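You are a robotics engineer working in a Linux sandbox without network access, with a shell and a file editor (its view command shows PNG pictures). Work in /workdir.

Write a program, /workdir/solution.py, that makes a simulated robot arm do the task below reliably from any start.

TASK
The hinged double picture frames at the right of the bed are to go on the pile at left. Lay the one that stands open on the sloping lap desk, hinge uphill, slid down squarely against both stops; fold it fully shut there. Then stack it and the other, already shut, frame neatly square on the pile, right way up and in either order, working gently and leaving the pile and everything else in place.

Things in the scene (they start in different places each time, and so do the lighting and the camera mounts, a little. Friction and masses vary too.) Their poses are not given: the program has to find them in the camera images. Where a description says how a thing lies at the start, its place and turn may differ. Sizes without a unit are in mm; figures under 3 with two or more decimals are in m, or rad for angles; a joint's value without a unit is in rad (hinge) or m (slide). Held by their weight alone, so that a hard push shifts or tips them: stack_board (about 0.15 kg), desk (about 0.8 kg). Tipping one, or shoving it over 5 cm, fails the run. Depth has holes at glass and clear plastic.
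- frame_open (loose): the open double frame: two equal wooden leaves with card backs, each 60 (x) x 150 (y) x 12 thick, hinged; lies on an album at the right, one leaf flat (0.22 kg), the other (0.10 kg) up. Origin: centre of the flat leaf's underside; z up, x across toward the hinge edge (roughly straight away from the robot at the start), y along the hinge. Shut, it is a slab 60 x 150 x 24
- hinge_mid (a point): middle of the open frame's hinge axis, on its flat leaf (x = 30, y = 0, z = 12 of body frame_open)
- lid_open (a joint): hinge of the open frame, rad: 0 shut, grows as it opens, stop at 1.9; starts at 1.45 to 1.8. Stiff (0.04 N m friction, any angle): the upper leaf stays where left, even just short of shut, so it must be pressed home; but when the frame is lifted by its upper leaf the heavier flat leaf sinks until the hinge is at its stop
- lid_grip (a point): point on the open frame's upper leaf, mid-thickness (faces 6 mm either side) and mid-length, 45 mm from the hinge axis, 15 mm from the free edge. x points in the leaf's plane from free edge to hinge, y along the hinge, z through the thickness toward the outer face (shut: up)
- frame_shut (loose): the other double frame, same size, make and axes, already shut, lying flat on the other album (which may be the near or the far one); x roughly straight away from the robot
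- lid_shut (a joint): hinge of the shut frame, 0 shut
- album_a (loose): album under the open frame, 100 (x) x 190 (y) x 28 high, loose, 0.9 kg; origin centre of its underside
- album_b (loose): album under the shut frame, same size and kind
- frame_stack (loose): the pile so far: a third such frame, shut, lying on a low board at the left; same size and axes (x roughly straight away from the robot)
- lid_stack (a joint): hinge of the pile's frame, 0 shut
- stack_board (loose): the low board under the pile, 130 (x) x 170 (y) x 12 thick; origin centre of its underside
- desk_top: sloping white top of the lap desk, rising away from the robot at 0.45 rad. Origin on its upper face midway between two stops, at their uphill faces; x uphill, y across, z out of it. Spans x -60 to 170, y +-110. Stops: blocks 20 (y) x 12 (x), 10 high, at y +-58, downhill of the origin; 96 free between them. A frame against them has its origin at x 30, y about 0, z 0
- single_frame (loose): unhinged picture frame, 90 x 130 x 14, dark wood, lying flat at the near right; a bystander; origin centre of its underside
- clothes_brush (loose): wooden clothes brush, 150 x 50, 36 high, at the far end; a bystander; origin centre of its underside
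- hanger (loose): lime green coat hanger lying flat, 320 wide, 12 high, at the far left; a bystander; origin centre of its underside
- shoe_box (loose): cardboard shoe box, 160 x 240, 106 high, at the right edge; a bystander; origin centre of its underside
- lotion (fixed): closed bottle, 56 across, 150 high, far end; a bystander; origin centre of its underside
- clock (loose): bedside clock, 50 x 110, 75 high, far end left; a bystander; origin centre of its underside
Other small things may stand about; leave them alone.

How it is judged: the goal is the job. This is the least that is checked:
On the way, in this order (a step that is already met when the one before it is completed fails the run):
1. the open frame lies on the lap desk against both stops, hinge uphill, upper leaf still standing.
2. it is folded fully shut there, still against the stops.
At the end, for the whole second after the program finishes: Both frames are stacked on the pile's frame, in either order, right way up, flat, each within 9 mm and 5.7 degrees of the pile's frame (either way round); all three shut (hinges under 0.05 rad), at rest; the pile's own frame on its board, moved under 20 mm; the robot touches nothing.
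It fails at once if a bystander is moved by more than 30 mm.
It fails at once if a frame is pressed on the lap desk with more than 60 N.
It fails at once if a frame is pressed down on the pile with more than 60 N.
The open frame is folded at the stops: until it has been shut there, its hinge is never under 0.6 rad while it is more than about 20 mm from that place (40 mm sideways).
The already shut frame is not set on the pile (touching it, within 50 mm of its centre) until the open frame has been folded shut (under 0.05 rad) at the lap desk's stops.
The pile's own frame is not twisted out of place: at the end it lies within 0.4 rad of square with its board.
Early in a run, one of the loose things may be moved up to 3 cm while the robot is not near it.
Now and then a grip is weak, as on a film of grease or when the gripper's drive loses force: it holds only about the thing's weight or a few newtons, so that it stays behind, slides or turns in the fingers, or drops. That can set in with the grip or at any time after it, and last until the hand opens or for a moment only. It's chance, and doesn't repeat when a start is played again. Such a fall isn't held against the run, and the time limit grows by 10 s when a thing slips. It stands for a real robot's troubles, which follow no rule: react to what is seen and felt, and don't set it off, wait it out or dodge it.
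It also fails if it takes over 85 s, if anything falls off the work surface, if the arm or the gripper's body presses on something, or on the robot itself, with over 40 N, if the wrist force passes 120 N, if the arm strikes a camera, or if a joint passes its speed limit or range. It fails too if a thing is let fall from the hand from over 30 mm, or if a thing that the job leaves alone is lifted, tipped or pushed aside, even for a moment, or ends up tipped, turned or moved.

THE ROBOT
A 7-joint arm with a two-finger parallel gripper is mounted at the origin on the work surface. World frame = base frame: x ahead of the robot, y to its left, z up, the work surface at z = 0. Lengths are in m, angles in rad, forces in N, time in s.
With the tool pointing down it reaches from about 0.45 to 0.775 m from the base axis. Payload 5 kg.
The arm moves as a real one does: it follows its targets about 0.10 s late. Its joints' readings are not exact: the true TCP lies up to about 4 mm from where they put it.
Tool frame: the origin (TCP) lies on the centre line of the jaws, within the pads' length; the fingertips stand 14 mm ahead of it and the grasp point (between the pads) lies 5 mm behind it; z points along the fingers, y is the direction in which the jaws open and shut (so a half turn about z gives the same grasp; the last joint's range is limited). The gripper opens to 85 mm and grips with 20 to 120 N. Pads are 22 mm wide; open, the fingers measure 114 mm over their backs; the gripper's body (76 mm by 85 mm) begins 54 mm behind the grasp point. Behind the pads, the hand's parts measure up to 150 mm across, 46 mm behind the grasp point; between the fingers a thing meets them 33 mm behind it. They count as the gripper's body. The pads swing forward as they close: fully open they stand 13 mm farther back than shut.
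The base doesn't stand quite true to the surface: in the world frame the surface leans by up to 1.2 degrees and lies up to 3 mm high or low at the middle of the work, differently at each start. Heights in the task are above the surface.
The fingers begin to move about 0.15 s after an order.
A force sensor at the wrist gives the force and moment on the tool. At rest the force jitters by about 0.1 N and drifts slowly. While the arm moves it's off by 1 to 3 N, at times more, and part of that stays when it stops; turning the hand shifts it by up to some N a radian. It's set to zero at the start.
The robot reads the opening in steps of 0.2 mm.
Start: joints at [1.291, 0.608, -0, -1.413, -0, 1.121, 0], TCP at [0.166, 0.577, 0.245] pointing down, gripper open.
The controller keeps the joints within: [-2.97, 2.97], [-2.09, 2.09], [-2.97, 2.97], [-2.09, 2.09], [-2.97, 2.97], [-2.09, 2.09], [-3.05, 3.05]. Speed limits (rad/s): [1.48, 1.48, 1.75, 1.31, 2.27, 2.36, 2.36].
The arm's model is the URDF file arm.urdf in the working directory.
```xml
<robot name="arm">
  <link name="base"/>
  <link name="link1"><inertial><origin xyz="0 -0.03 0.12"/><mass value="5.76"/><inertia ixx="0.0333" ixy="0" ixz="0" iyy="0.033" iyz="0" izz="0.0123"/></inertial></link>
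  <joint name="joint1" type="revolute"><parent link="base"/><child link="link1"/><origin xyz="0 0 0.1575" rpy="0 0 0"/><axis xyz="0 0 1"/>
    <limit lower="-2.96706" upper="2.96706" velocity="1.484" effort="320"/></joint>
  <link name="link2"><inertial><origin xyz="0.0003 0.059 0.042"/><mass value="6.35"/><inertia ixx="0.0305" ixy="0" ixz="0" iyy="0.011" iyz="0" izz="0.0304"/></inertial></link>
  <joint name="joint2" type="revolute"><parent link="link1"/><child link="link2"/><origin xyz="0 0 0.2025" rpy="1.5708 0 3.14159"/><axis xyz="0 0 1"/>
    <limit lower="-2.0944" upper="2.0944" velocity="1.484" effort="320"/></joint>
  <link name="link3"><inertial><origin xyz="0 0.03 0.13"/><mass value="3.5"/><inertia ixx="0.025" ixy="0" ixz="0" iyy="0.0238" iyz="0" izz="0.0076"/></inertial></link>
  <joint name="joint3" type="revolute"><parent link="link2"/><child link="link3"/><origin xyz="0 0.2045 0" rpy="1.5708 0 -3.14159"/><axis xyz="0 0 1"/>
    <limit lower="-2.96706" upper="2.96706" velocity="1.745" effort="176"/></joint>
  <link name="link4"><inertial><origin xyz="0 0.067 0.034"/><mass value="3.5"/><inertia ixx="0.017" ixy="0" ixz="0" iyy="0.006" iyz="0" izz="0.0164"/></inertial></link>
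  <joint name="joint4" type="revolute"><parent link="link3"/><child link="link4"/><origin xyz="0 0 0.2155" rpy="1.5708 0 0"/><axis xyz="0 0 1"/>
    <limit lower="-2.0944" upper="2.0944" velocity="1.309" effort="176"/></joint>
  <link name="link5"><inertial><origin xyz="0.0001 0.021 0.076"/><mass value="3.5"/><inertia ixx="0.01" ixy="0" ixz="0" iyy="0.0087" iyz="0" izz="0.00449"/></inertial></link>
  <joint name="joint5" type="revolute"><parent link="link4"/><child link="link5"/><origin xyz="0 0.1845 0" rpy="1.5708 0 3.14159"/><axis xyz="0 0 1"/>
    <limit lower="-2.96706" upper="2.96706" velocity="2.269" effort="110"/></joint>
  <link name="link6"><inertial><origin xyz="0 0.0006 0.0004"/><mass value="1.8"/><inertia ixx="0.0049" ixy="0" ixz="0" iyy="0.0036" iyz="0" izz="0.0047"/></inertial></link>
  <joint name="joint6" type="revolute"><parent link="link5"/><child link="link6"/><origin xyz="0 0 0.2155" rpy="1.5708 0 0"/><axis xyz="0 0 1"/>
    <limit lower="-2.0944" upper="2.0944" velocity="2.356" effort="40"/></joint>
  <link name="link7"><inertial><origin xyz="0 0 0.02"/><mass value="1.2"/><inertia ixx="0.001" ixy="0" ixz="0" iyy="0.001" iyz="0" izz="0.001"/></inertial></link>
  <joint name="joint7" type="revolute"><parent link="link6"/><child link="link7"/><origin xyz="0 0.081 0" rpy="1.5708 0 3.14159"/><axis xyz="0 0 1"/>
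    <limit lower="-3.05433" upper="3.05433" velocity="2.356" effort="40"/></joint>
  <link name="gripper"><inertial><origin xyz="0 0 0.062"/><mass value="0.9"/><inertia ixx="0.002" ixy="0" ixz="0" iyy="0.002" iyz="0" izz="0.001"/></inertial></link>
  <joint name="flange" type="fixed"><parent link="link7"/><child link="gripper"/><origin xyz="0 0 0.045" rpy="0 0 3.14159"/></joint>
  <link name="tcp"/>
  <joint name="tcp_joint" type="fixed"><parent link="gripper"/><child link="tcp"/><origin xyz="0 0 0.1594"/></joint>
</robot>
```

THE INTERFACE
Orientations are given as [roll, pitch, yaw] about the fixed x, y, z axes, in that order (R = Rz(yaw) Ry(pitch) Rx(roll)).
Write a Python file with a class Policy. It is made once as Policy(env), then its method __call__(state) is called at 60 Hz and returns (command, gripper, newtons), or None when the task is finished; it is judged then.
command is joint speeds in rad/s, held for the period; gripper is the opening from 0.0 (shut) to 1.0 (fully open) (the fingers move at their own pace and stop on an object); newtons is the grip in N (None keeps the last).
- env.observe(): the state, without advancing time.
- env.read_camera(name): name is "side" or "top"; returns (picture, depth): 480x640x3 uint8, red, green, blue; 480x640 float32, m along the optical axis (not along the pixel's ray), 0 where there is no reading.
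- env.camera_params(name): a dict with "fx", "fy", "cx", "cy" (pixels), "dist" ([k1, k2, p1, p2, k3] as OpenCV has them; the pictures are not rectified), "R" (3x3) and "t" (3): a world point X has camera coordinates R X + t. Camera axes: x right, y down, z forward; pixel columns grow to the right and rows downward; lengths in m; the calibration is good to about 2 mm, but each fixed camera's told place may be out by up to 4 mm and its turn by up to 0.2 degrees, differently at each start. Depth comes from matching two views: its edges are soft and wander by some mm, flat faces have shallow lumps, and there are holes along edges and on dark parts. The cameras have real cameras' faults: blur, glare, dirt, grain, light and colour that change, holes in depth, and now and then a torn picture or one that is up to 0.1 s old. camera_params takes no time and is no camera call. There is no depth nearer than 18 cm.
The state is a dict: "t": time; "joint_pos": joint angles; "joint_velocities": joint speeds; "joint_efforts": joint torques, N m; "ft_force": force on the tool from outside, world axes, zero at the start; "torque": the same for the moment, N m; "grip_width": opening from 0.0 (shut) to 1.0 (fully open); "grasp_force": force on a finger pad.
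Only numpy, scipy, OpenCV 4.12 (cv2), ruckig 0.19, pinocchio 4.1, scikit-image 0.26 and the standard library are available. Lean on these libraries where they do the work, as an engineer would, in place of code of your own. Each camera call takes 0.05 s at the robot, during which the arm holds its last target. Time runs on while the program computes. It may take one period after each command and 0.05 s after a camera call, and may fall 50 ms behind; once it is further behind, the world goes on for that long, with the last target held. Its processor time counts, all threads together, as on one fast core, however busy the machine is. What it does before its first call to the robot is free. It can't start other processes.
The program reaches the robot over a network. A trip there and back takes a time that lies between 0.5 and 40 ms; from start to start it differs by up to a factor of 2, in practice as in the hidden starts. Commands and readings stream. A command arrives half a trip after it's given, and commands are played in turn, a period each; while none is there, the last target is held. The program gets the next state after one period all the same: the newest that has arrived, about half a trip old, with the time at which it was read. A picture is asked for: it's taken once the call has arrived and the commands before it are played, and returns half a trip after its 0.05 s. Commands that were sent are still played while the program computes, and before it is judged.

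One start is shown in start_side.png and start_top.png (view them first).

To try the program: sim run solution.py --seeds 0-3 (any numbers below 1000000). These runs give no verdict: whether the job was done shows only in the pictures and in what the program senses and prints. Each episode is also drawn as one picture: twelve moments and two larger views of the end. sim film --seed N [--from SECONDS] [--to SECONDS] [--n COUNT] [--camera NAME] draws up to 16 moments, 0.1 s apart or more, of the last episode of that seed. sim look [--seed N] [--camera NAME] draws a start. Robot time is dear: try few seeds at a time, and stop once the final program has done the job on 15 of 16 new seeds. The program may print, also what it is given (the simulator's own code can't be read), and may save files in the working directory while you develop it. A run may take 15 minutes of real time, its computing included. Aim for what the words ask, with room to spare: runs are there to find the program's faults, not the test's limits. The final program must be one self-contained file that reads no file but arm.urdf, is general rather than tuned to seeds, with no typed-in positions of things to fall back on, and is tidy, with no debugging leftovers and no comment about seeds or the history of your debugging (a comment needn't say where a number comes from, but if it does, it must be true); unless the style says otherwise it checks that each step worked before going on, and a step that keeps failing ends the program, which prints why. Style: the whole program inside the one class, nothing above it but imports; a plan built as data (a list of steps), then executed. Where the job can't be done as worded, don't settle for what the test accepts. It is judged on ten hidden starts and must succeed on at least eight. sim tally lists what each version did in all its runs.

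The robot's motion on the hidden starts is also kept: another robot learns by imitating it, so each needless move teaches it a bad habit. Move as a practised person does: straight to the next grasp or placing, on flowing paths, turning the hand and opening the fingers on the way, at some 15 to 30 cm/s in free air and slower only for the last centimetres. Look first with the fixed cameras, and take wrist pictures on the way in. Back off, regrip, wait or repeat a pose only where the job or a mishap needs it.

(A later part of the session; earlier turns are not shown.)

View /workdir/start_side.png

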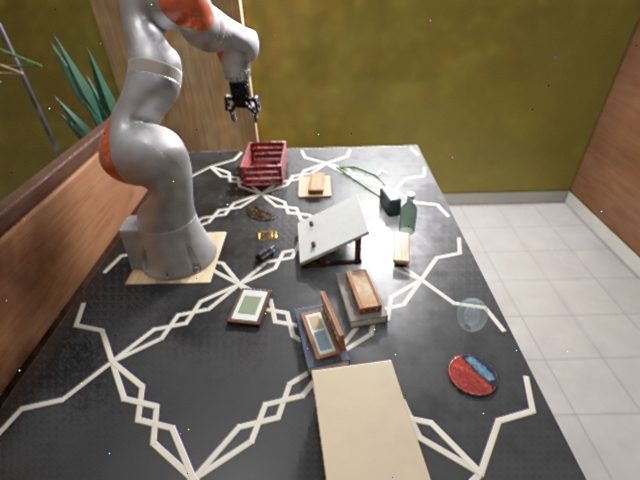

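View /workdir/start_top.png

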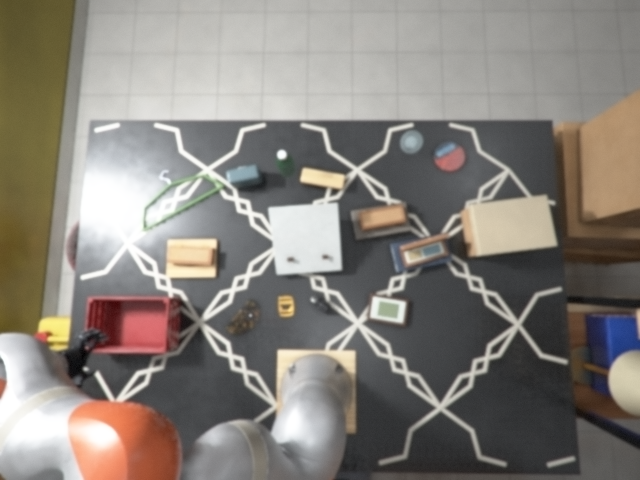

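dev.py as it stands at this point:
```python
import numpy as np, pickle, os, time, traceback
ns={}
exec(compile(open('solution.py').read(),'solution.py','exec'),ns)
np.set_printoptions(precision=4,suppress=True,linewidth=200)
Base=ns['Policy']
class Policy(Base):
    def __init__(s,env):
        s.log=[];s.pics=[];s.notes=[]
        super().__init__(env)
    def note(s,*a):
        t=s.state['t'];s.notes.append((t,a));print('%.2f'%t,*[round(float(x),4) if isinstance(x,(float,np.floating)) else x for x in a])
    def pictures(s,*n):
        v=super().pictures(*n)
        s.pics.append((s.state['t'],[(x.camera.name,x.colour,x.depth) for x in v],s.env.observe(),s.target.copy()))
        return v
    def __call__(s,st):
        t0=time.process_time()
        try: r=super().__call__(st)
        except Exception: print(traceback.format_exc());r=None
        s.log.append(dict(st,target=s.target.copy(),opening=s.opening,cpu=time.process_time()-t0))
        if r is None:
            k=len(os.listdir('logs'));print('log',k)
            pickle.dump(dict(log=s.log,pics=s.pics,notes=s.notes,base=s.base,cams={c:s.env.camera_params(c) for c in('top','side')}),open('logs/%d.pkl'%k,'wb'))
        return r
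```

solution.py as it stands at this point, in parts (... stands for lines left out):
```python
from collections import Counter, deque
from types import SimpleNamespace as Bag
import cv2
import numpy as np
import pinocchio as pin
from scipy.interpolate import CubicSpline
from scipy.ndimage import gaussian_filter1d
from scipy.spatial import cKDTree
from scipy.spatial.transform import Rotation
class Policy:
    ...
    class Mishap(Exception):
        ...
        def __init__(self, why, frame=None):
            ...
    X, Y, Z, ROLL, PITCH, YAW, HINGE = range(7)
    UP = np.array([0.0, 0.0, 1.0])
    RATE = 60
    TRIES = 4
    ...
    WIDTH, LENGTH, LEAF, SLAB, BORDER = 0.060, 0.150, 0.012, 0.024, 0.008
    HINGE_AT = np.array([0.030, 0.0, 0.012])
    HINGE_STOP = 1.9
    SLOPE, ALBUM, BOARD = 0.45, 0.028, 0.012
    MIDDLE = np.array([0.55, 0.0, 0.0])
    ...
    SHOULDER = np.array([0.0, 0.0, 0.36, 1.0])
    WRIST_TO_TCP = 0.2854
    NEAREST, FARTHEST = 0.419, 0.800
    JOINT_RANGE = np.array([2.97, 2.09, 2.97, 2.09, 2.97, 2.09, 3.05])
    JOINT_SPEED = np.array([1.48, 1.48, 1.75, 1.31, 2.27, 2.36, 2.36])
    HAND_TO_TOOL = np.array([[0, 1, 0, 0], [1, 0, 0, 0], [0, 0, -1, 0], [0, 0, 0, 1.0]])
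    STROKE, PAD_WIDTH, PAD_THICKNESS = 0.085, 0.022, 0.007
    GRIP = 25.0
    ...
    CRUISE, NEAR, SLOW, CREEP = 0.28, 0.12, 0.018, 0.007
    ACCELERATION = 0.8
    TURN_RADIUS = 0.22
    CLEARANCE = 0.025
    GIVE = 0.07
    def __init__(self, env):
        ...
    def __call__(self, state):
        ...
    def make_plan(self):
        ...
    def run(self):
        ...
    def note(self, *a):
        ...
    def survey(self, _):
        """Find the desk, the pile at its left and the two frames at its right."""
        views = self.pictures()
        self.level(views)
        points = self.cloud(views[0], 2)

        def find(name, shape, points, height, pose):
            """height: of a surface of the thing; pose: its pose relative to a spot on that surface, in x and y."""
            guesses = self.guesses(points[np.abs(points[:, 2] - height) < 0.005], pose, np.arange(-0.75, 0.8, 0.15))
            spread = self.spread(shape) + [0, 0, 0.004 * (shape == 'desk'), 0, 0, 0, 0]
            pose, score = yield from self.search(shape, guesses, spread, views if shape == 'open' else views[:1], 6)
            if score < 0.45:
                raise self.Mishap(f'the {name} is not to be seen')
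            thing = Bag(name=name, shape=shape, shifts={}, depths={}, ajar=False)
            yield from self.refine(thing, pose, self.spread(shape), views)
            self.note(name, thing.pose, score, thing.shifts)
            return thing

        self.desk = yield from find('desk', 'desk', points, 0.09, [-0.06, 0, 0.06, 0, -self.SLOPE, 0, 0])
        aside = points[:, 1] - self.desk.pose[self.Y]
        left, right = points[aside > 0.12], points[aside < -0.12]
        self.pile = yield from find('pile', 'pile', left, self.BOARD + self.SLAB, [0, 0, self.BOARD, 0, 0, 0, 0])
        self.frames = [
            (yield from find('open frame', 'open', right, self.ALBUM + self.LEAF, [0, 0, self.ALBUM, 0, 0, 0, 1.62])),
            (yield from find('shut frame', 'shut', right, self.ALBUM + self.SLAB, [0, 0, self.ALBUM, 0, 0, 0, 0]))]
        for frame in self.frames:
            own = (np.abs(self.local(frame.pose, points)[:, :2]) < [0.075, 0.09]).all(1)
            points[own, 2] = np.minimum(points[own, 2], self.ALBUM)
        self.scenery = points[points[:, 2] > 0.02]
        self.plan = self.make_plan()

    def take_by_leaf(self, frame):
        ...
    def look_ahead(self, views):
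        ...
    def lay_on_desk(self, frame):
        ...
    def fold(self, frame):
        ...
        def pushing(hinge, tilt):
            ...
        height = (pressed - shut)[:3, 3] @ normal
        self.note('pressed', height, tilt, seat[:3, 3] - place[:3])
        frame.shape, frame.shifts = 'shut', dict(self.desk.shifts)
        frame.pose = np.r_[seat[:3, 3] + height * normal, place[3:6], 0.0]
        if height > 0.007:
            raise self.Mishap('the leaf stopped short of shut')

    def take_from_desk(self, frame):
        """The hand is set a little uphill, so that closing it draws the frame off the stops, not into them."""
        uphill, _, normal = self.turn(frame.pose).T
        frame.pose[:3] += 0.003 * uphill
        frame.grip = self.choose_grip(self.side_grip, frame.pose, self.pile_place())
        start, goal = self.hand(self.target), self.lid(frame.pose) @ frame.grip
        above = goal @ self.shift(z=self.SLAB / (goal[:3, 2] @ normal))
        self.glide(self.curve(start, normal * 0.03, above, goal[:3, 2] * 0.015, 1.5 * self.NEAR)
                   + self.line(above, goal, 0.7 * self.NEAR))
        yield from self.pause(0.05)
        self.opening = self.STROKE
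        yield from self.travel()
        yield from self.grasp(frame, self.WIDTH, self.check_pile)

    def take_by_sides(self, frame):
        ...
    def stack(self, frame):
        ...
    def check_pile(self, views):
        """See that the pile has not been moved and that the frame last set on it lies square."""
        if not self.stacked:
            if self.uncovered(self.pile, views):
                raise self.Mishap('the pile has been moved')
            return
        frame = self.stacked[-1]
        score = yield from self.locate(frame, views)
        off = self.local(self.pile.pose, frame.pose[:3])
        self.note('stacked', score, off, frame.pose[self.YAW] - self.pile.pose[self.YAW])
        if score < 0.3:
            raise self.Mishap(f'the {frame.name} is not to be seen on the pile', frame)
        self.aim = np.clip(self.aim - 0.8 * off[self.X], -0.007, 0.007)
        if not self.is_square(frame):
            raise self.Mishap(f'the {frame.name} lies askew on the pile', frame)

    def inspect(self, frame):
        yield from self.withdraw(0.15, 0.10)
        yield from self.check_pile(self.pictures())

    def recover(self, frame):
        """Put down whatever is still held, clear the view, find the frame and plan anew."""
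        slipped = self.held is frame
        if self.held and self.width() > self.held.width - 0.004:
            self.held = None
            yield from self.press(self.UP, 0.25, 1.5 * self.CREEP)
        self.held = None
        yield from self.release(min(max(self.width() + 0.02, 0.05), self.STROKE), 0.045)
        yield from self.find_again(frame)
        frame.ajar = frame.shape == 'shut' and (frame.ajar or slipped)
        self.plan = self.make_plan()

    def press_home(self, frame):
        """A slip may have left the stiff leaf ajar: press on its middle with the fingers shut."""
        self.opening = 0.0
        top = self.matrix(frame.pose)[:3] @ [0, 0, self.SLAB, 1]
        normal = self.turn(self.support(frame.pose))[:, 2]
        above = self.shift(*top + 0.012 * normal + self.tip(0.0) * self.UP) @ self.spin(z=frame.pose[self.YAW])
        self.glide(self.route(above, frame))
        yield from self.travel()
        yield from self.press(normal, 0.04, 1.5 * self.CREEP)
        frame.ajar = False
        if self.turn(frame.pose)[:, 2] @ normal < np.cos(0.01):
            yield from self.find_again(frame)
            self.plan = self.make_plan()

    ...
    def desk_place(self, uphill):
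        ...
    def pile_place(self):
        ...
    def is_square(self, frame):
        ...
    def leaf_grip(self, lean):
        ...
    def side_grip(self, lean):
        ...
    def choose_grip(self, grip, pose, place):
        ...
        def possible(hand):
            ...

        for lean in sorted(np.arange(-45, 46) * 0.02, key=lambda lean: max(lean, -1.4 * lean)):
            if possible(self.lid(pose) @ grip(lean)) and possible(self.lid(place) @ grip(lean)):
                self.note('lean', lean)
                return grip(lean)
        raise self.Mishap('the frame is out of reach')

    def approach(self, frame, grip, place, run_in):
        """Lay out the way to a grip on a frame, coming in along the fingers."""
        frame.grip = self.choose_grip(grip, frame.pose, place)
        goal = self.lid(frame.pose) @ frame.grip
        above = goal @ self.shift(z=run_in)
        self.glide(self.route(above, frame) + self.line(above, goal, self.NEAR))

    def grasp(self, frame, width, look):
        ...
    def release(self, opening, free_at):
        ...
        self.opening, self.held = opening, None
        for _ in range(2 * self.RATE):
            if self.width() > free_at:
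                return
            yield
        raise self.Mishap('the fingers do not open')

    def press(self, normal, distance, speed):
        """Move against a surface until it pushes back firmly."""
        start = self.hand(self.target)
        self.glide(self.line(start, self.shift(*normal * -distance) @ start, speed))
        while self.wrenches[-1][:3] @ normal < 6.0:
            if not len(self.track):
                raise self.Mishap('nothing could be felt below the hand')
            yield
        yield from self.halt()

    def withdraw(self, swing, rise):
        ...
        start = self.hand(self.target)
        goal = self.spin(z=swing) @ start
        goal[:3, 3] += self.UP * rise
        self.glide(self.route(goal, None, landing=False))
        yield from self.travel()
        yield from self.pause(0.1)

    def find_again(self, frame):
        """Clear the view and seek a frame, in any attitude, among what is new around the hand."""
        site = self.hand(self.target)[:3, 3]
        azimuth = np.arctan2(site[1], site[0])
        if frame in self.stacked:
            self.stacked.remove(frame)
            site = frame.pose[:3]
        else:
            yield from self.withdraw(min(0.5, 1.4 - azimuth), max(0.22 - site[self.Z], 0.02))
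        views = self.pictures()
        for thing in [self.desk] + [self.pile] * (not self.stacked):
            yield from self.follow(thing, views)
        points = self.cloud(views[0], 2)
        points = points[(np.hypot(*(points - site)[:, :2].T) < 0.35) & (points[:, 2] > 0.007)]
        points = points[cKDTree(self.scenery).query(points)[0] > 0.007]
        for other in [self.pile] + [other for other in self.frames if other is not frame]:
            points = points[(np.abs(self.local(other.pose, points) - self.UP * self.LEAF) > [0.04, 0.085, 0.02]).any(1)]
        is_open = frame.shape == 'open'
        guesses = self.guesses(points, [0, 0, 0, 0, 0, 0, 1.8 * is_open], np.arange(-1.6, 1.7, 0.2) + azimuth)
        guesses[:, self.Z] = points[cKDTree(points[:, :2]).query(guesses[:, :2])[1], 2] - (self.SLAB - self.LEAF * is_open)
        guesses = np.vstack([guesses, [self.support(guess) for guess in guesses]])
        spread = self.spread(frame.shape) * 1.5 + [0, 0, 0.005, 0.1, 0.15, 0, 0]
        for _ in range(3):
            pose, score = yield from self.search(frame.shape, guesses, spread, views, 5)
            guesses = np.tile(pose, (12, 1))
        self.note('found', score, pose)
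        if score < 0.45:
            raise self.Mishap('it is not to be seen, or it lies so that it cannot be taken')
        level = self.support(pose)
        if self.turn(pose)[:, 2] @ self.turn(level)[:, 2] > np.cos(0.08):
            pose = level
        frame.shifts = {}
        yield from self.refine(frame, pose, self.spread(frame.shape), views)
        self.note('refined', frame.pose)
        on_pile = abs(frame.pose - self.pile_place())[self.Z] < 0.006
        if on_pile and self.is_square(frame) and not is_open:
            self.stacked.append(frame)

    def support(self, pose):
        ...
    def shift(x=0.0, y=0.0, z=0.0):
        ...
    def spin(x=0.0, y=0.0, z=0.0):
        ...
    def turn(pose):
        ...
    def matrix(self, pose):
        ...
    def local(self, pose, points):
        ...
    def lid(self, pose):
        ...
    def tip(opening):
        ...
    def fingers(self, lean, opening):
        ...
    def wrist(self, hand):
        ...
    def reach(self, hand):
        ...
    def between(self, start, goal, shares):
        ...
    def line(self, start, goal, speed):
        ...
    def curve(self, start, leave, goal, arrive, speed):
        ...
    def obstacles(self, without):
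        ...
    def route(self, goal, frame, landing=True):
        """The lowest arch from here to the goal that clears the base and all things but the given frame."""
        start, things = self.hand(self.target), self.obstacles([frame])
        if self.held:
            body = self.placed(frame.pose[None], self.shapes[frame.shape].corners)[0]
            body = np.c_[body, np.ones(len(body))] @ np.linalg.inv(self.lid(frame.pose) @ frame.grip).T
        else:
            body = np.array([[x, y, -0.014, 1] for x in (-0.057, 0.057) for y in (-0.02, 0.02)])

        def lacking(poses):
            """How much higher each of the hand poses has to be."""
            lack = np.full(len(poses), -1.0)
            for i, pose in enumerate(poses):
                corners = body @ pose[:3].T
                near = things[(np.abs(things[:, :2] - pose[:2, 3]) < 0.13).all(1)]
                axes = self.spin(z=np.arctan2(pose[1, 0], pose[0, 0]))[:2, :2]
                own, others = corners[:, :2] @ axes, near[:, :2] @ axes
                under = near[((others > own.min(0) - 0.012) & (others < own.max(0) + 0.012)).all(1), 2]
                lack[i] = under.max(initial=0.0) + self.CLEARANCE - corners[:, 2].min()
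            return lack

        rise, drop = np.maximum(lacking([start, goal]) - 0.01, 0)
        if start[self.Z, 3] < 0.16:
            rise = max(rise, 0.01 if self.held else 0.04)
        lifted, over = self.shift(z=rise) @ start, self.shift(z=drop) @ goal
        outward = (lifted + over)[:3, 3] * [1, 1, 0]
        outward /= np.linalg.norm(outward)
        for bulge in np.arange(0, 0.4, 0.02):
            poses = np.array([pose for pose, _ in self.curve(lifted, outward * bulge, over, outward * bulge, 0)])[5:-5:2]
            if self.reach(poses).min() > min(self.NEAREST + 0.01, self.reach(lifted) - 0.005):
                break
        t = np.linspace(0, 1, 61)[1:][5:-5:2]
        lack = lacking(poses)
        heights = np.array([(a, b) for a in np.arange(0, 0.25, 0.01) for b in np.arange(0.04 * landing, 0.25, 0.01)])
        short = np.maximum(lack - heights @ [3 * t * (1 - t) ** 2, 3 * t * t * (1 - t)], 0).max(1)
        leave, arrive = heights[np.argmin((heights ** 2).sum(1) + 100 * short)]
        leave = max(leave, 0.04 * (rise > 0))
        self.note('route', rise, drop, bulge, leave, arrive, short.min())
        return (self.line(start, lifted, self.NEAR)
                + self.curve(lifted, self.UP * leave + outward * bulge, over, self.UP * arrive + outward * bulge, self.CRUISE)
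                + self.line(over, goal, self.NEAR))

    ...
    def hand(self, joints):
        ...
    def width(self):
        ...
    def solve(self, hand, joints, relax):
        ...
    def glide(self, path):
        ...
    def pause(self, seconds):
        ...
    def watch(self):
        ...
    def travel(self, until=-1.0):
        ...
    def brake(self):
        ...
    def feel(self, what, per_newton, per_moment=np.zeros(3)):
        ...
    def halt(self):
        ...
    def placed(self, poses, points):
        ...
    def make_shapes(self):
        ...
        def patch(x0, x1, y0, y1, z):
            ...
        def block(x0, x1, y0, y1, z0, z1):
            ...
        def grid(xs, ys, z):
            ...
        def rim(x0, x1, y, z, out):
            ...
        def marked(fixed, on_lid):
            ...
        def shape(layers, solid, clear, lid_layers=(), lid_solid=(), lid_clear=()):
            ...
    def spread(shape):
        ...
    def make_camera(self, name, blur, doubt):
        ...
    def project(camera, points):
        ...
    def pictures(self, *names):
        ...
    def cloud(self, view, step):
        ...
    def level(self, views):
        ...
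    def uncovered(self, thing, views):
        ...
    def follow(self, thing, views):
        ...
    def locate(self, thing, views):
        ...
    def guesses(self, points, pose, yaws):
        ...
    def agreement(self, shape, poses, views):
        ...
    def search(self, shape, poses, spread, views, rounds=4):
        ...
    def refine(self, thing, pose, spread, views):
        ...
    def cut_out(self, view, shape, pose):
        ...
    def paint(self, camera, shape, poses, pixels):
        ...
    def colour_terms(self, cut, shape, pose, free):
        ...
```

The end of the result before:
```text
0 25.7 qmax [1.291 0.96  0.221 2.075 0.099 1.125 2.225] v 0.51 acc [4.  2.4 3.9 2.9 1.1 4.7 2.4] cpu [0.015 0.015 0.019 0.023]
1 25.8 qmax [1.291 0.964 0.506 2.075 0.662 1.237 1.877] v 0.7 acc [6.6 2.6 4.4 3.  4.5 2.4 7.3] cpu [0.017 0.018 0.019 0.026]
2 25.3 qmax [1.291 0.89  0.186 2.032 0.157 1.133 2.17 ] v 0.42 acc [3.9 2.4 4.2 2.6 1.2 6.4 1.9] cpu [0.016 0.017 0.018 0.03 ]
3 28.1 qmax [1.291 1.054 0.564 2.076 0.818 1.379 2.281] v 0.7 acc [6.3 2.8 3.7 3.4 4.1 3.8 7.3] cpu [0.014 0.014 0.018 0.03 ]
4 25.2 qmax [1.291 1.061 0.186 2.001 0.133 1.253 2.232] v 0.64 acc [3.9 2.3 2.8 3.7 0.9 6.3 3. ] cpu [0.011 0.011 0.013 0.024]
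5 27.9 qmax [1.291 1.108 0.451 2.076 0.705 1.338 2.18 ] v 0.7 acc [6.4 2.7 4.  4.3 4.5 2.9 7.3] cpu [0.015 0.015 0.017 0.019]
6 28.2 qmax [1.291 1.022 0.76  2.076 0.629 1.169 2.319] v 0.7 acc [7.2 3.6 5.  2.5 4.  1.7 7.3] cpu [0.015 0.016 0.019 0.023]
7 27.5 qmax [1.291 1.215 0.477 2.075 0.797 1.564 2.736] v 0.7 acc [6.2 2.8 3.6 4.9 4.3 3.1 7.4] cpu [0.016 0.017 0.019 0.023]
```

```bash
cd /workdir; python3 - <<'E'
s=open('solution.py').read()
def rep(a,b):
    global s
    assert a in s,a
    s=s.replace(a,b)
def cut(a,b,new):
    global s
    i=s.index(a);j=s.index(b,i);s=s[:i]+new+s[j:]
cut("    def recover","    def press_home",'''    def recover(self, thing):
        """Put down whatever is still held, find the thing again and plan anew."""
        if self.held:
            if self.width() > self.held.width - 0.004:
                yield from self.press(self.UP, self.hand(self.target)[self.Z, 3] - 0.01)
            self.held.pose[:2] = self.hand(self.target)[:2, 3]
            self.held.ajar = self.held.shape == 'shut'
        yield from self.release(np.clip(self.width() + 0.02, 0.05, self.STROKE), 0.045)
        yield from self.find_again(thing)

''')
rep("""        yield from self.press(normal, 0.04, 1.5 * self.CREEP)
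""","""        yield from self.press(normal, 0.04)
""")
rep("""            yield from self.find_again(frame)
            self.plan = self.make_plan()
""","""            yield from self.find_again(frame)
""")
rep("def press(self, normal, distance, speed)","def press(self, normal, distance)")
rep("self.shift(*normal * -distance) @ start, speed))","self.shift(*normal * -distance) @ start, 1.5 * self.CREEP))")
rep("raise self.Mishap('the pile has been moved')","raise self.Mishap('the pile has been moved', self.pile)")
cut("    def find_again","        points = self.cloud(views[0], 2)\n        points = points[(np.hypot",'''    def find_again(self, thing):
        """Clear the view of where a thing was last, see what has changed and plan anew."""
        hand = self.hand(self.target)[:3, 3]
        ahead = np.arctan2(hand[1], hand[0]) - np.arctan2(thing.pose[1], thing.pose[0])
        if -0.8 < ahead < 0.45 or hand[self.Z] < 0.13:
            yield from self.withdraw(0.5 - ahead if -0.8 < ahead < 0.45 else 0.0, max(0.2 - hand[self.Z], 0.02))
        views = self.pictures()
        yield from self.follow(self.desk, views)
        if not self.stacked:
            yield from self.follow(self.pile, views)
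        if thing is not self.pile:
            self.stacked = [frame for frame in self.stacked if frame is not thing]
            yield from self.seek(thing, views)
        self.plan = self.make_plan()

    def seek(self, frame, views):
        """Find a frame, in any attitude, among what is new around where it was last."""
        site = frame.pose[:3]
        azimuth = np.arctan2(site[1], site[0])
''')
rep("""    def take_from_desk(self, frame):
        \"\"\"The hand is set a little uphill, so that closing it draws the frame off the stops, not into them.\"\"\"
        uphill, _, normal = self.turn(frame.pose).T
        frame.pose[:3] += 0.003 * uphill
""","""    def take_from_desk(self, frame):
        normal = self.turn(frame.pose)[:, 2]
""")
rep("start, goal = self.hand(self.target), self.lid(frame.pose) @ frame.grip","start, goal = self.hand(self.target), self.grip_pose(frame)")
rep("""        goal = self.lid(frame.pose) @ frame.grip
        above = goal @ self.shift(z=run_in)
""","""        goal = self.grip_pose(frame)
        above = goal @ self.shift(z=run_in)
""")
rep("""    def approach(self""",'''    def grip_pose(self, frame):
        """On the slope the hand is set a little uphill: closing, it draws the frame off the stops, not into them."""
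        across = self.turn(frame.pose)[:, 0]
        return self.shift(*0.007 * across[self.Z] * across) @ self.lid(frame.pose) @ frame.grip

    def approach(self''')
rep("for b in np.arange(0.04 * landing, 0.25, 0.01)])","for b in np.arange(least * landing, 0.25, 0.01)])")
rep("        heights = np.array([(a, b) for a in np.arange(0, 0.25, 0.01) for b","        least = min(0.04, 0.3 * np.linalg.norm((over - lifted)[:2, 3]))\n        heights = np.array([(a, b) for a in np.arange(least * (rise > 0), 0.25, 0.01)\n                            for b")
rep("        leave = max(leave, 0.04 * (rise > 0))\n","")
open('solution.py','w').write(s)
E
python3 fake.py | cut -c1-60; sim run dev.py --seeds 2-5 | grep -v -e route -e contact
```

```text
0 25.7 qmax [1.291 0.96  0.308 2.075 0.134 1.125 2.222] v 0.
1 25.8 qmax [1.291 0.964 0.506 2.075 0.662 1.237 1.877] v 0.
2 25.3 qmax [1.291 0.89  0.186 2.032 0.157 1.133 2.17 ] v 0.
3 28.1 qmax [1.291 1.067 0.557 2.075 0.823 1.399 2.277] v 0.
4 25.2 qmax [1.291 1.061 0.186 2.001 0.133 1.253 2.232] v 0.
5 27.9 qmax [1.291 1.108 0.451 2.076 0.705 1.338 2.18 ] v 0.
6 28.2 qmax [1.291 1.022 0.764 2.075 0.633 1.185 2.319] v 0.
7 27.5 qmax [1.291 1.215 0.477 2.075 0.797 1.564 2.736] v 0.
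seed 2: ran (29.15 s, 0.07 s of it while the program computed)
  peaks (forces smoothed over 0.04 s; joint_speed as a share of its limit): {'wrist_N': 15.3, 'joint_speed': 0.41}
  printed:
    0.00 survey the bed
    0.26 desk [ 0.5343  0.1018  0.0548  0.     -0.45    0.0017  0.    ] 0.9458 {'top': array([-0.0003,  0.    ]), 'side': array([ 0.0005, -0.0001])}
    0.39 pile [0.4292 0.3094 0.012  0.     0.     0.2779 0.    ] 0.9119 {'top': array([-0.0002,  0.001 ]), 'side': array([-0.0002, -0.0022])}
    0.53 open frame [ 0.3418 -0.3069  0.028   0.      0.     -0.5683  1.6769] 0.8048 {'top': array([-0.0003, -0.0001]), 'side': array([ 0.001 , -0.0001])}
    0.66 shut frame [ 0.5598 -0.1875  0.028   0.      0.      0.2727  0.    ] 0.8337 {'top': array([ 0.0001, -0.0004]), 'side': array([0.0001, 0.0007])}
    0.66 open frame: take by the upper leaf
    0.66 lean 0.0
    4.29 look open frame 0.7952 [  0.8162  -0.641    0.       0.       0.       6.6824 -14.9141]
    5.78 look desk 0.8827 [14.5653 10.2886  0.      0.      0.     -0.5081  0.    ]
    6.02 width 0.0118 24.2286
    6.02 open frame: lay against the stops
    9.50 touched 0.0066
    11.05 slid 0.0159
    11.05 open frame: fold shut
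    13.28 pressed 0.0003 0.2592 [-0.005  -0.      0.0011]
    13.28 open frame: take from the desk
    13.28 lean 0.0
    14.82 width 0.0593 26.6687
    14.82 open frame: set on the pile
    18.13 touched [-0.0001 -0.0001 -0.0001]
    18.38 shut frame: take by the sides
    18.38 lean 0.0
    21.97 stacked 0.5296 [ 0.0026 -0.002   0.024 ] 0.0003
    22.07 width 0.0593 26.807
    22.07 shut frame: set on the pile
    25.95 touched [-0.     -0.0001 -0.0002]
    26.20 inspect the pile
    27.77 stacked 0.739 [0.0024 0.0025 0.048 ] 0.0132
    log 4
seed 3: ran (30.87 s, 0.11 s of it while the program computed)
  peaks (forces smoothed over 0.04 s; joint_speed as a share of its limit): {'wrist_N': 12.58, 'joint_speed': 0.7}
  printed:
    0.04 survey the bed
    0.31 desk [ 0.4239  0.0935  0.0549  0.     -0.45    0.147   0.    ] 0.9627 {'top': array([-0.0008,  0.0007]), 'side': array([ 0.0009, -0.0013])}
    0.44 pile [0.3923 0.3312 0.012  0.     0.     0.0662 0.    ] 0.8815 {'top': array([-0.0005,  0.0013]), 'side': array([ 0.0002, -0.0044])}
    0.57 open frame [ 0.5057 -0.3487  0.028   0.      0.      0.1038  1.6907] 0.8329 {'top': array([-0.0002,  0.0006]), 'side': array([ 0.0004, -0.001 ])}
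    0.71 shut frame [ 0.3328 -0.3945  0.028   0.      0.     -0.1113  0.    ] 0.9077 {'top': array([-0.0005, -0.    ]), 'side': array([0.0012, 0.0006])}
    0.71 open frame: take by the upper leaf
    0.71 lean 0.0
    5.80 look desk 0.6384 [20.815  -7.9412  0.      0.      0.      0.5359  0.    ]
    6.00 width 0.0118 24.7214
    6.00 open frame: lay against the stops
    9.28 touched 0.007
    10.58 slid 0.0134
    10.58 open frame: fold shut
    13.23 pressed -0.0021 0.4192 [-0.003  -0.0005  0.0025]
    13.23 open frame: take from the desk
    13.23 lean 0.64
    15.48 width 0.0591 28.8852
    15.48 open frame: set on the pile
    18.42 touched [-0.     -0.      0.0031]
    18.67 shut frame: take by the sides
    18.67 lean 0.0
    23.36 stacked 0.6327 [0.0004 0.0007 0.024 ] 0.0011
    23.46 width 0.0593 26.4678
    23.46 shut frame: set on the pile
    27.68 touched [-0.0001 -0.0001  0.0044]
    27.93 inspect the pile
    29.51 stacked 0.6932 [0.001  0.0038 0.048 ] 0.007
    log 7
seed 4: ran (28.12 s, 0.06 s of it while the program computed)
  peaks (forces smoothed over 0.04 s; joint_speed as a share of its limit): {'wrist_N': 10.49, 'joint_speed': 0.59}
  printed:
    0.05 survey the bed
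    0.32 desk [ 0.5573 -0.0328  0.0525  0.     -0.45    0.1383  0.    ] 0.9548 {'top': array([-0.0008,  0.0002]), 'side': array([0.0018, 0.0017])}
    0.45 pile [0.5899 0.2261 0.012  0.     0.     0.0513 0.    ] 0.7744 {'top': array([-0.0008,  0.0014]), 'side': array([ 0.0011, -0.0056])}
    0.58 open frame [ 0.4353 -0.3594  0.028   0.      0.     -0.4113  1.7708] 0.7441 {'top': array([-0.0012,  0.001 ]), 'side': array([ 0.0018, -0.0042])}
    0.72 shut frame [ 0.617  -0.296   0.028   0.      0.      0.2278  0.    ] 0.8724 {'top': array([-0.0001,  0.0004]), 'side': array([ 0.0009, -0.002 ])}
    0.72 open frame: take by the upper leaf
    0.72 lean 0.0
    5.92 look desk 0.6042 [18.5611 -8.7503  0.      0.      0.     -1.4047  0.    ]
    6.10 width 0.0116 29.6417
    6.10 open frame: lay against the stops
    9.17 touched 0.0067
    10.28 slid 0.0114
    10.28 open frame: fold shut
    12.32 pressed 0.0018 0.2592 [-0.0011 -0.0001  0.0032]
    12.32 open frame: take from the desk
    12.32 lean 0.0
    13.86 width 0.0593 27.0201
    13.86 open frame: set on the pile
    16.94 touched [-0.0001 -0.      0.0024]
    17.19 shut frame: take by the sides
    17.19 lean 0.0
    20.82 stacked 0.4211 [-0.003  -0.0016  0.024 ] 0.0121
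    20.93 width 0.0593 27.9026
    20.93 shut frame: set on the pile
    24.93 touched [-0.0001 -0.     -0.0005]
    25.18 inspect the pile
    26.81 stacked 0.702 [-0.0011  0.0035  0.048 ] 0.0134
    log 5
seed 5: ran (31.92 s, 0.1 s of it while the program computed)
  peaks (forces smoothed over 0.04 s; joint_speed as a share of its limit): {'wrist_N': 10.21, 'joint_speed': 0.7}
  printed:
    0.04 survey the bed
    0.32 desk [ 0.4205  0.1263  0.0549  0.     -0.45   -0.0712  0.    ] 0.971 {'top': array([ 0.001, -0.   ]), 'side': array([-0.0022, -0.0026])}
    0.45 pile [0.4887 0.4205 0.012  0.     0.     0.2424 0.    ] 0.8012 {'top': array([ 0.0031, -0.0002]), 'side': array([-0.0046,  0.0018])}
    0.58 open frame [ 0.5681 -0.2936  0.028   0.      0.     -0.3128  1.6387] 0.7629 {'top': array([0.0009, 0.0009]), 'side': array([-0.0008, -0.0023])}
    0.72 shut frame [ 0.3368 -0.2837  0.028   0.      0.     -0.108   0.    ] 0.8885 {'top': array([0.0017, 0.0004]), 'side': array([-0.0027, -0.0025])}
    0.72 open frame: take by the upper leaf
    0.72 lean 0.0
    5.78 look desk 0.6118 [-27.8187  11.5872   0.       0.       0.       3.2218   0.    ]
    5.97 width 0.0116 29.1884
    5.97 open frame: lay against the stops
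    9.43 touched 0.004
    10.52 slid 0.0111
    10.52 open frame: fold shut
    13.07 pressed -0.0002 0.5192 [-0.0003 -0.0004  0.0008]
    13.07 open frame: take from the desk
    13.07 lean 0.5
    15.15 width 0.0591 28.3655
    15.15 open frame: set on the pile
    18.63 touched [-0.0001 -0.     -0.0007]
    18.88 shut frame: take by the sides
    18.88 lean 0.0
    23.58 stacked 0.5621 [ 0.0001 -0.0025  0.024 ] -0.0143
    23.68 width 0.0593 26.5388
    23.68 shut frame: set on the pile
    28.67 touched [-0.     -0.0001 -0.0009]
    28.92 inspect the pile
    30.56 stacked 0.6211 [ 0.0011 -0.0023  0.048 ] -0.0094
    log 6
seed 2 drawn, picture: /workdir/pics/film_16_2.png
seed 3 drawn, picture: /workdir/pics/film_16_3.png
seed 4 drawn, picture: /workdir/pics/film_16_4.png
seed 5 drawn, picture: /workdir/pics/film_16_5.png
4 run
```

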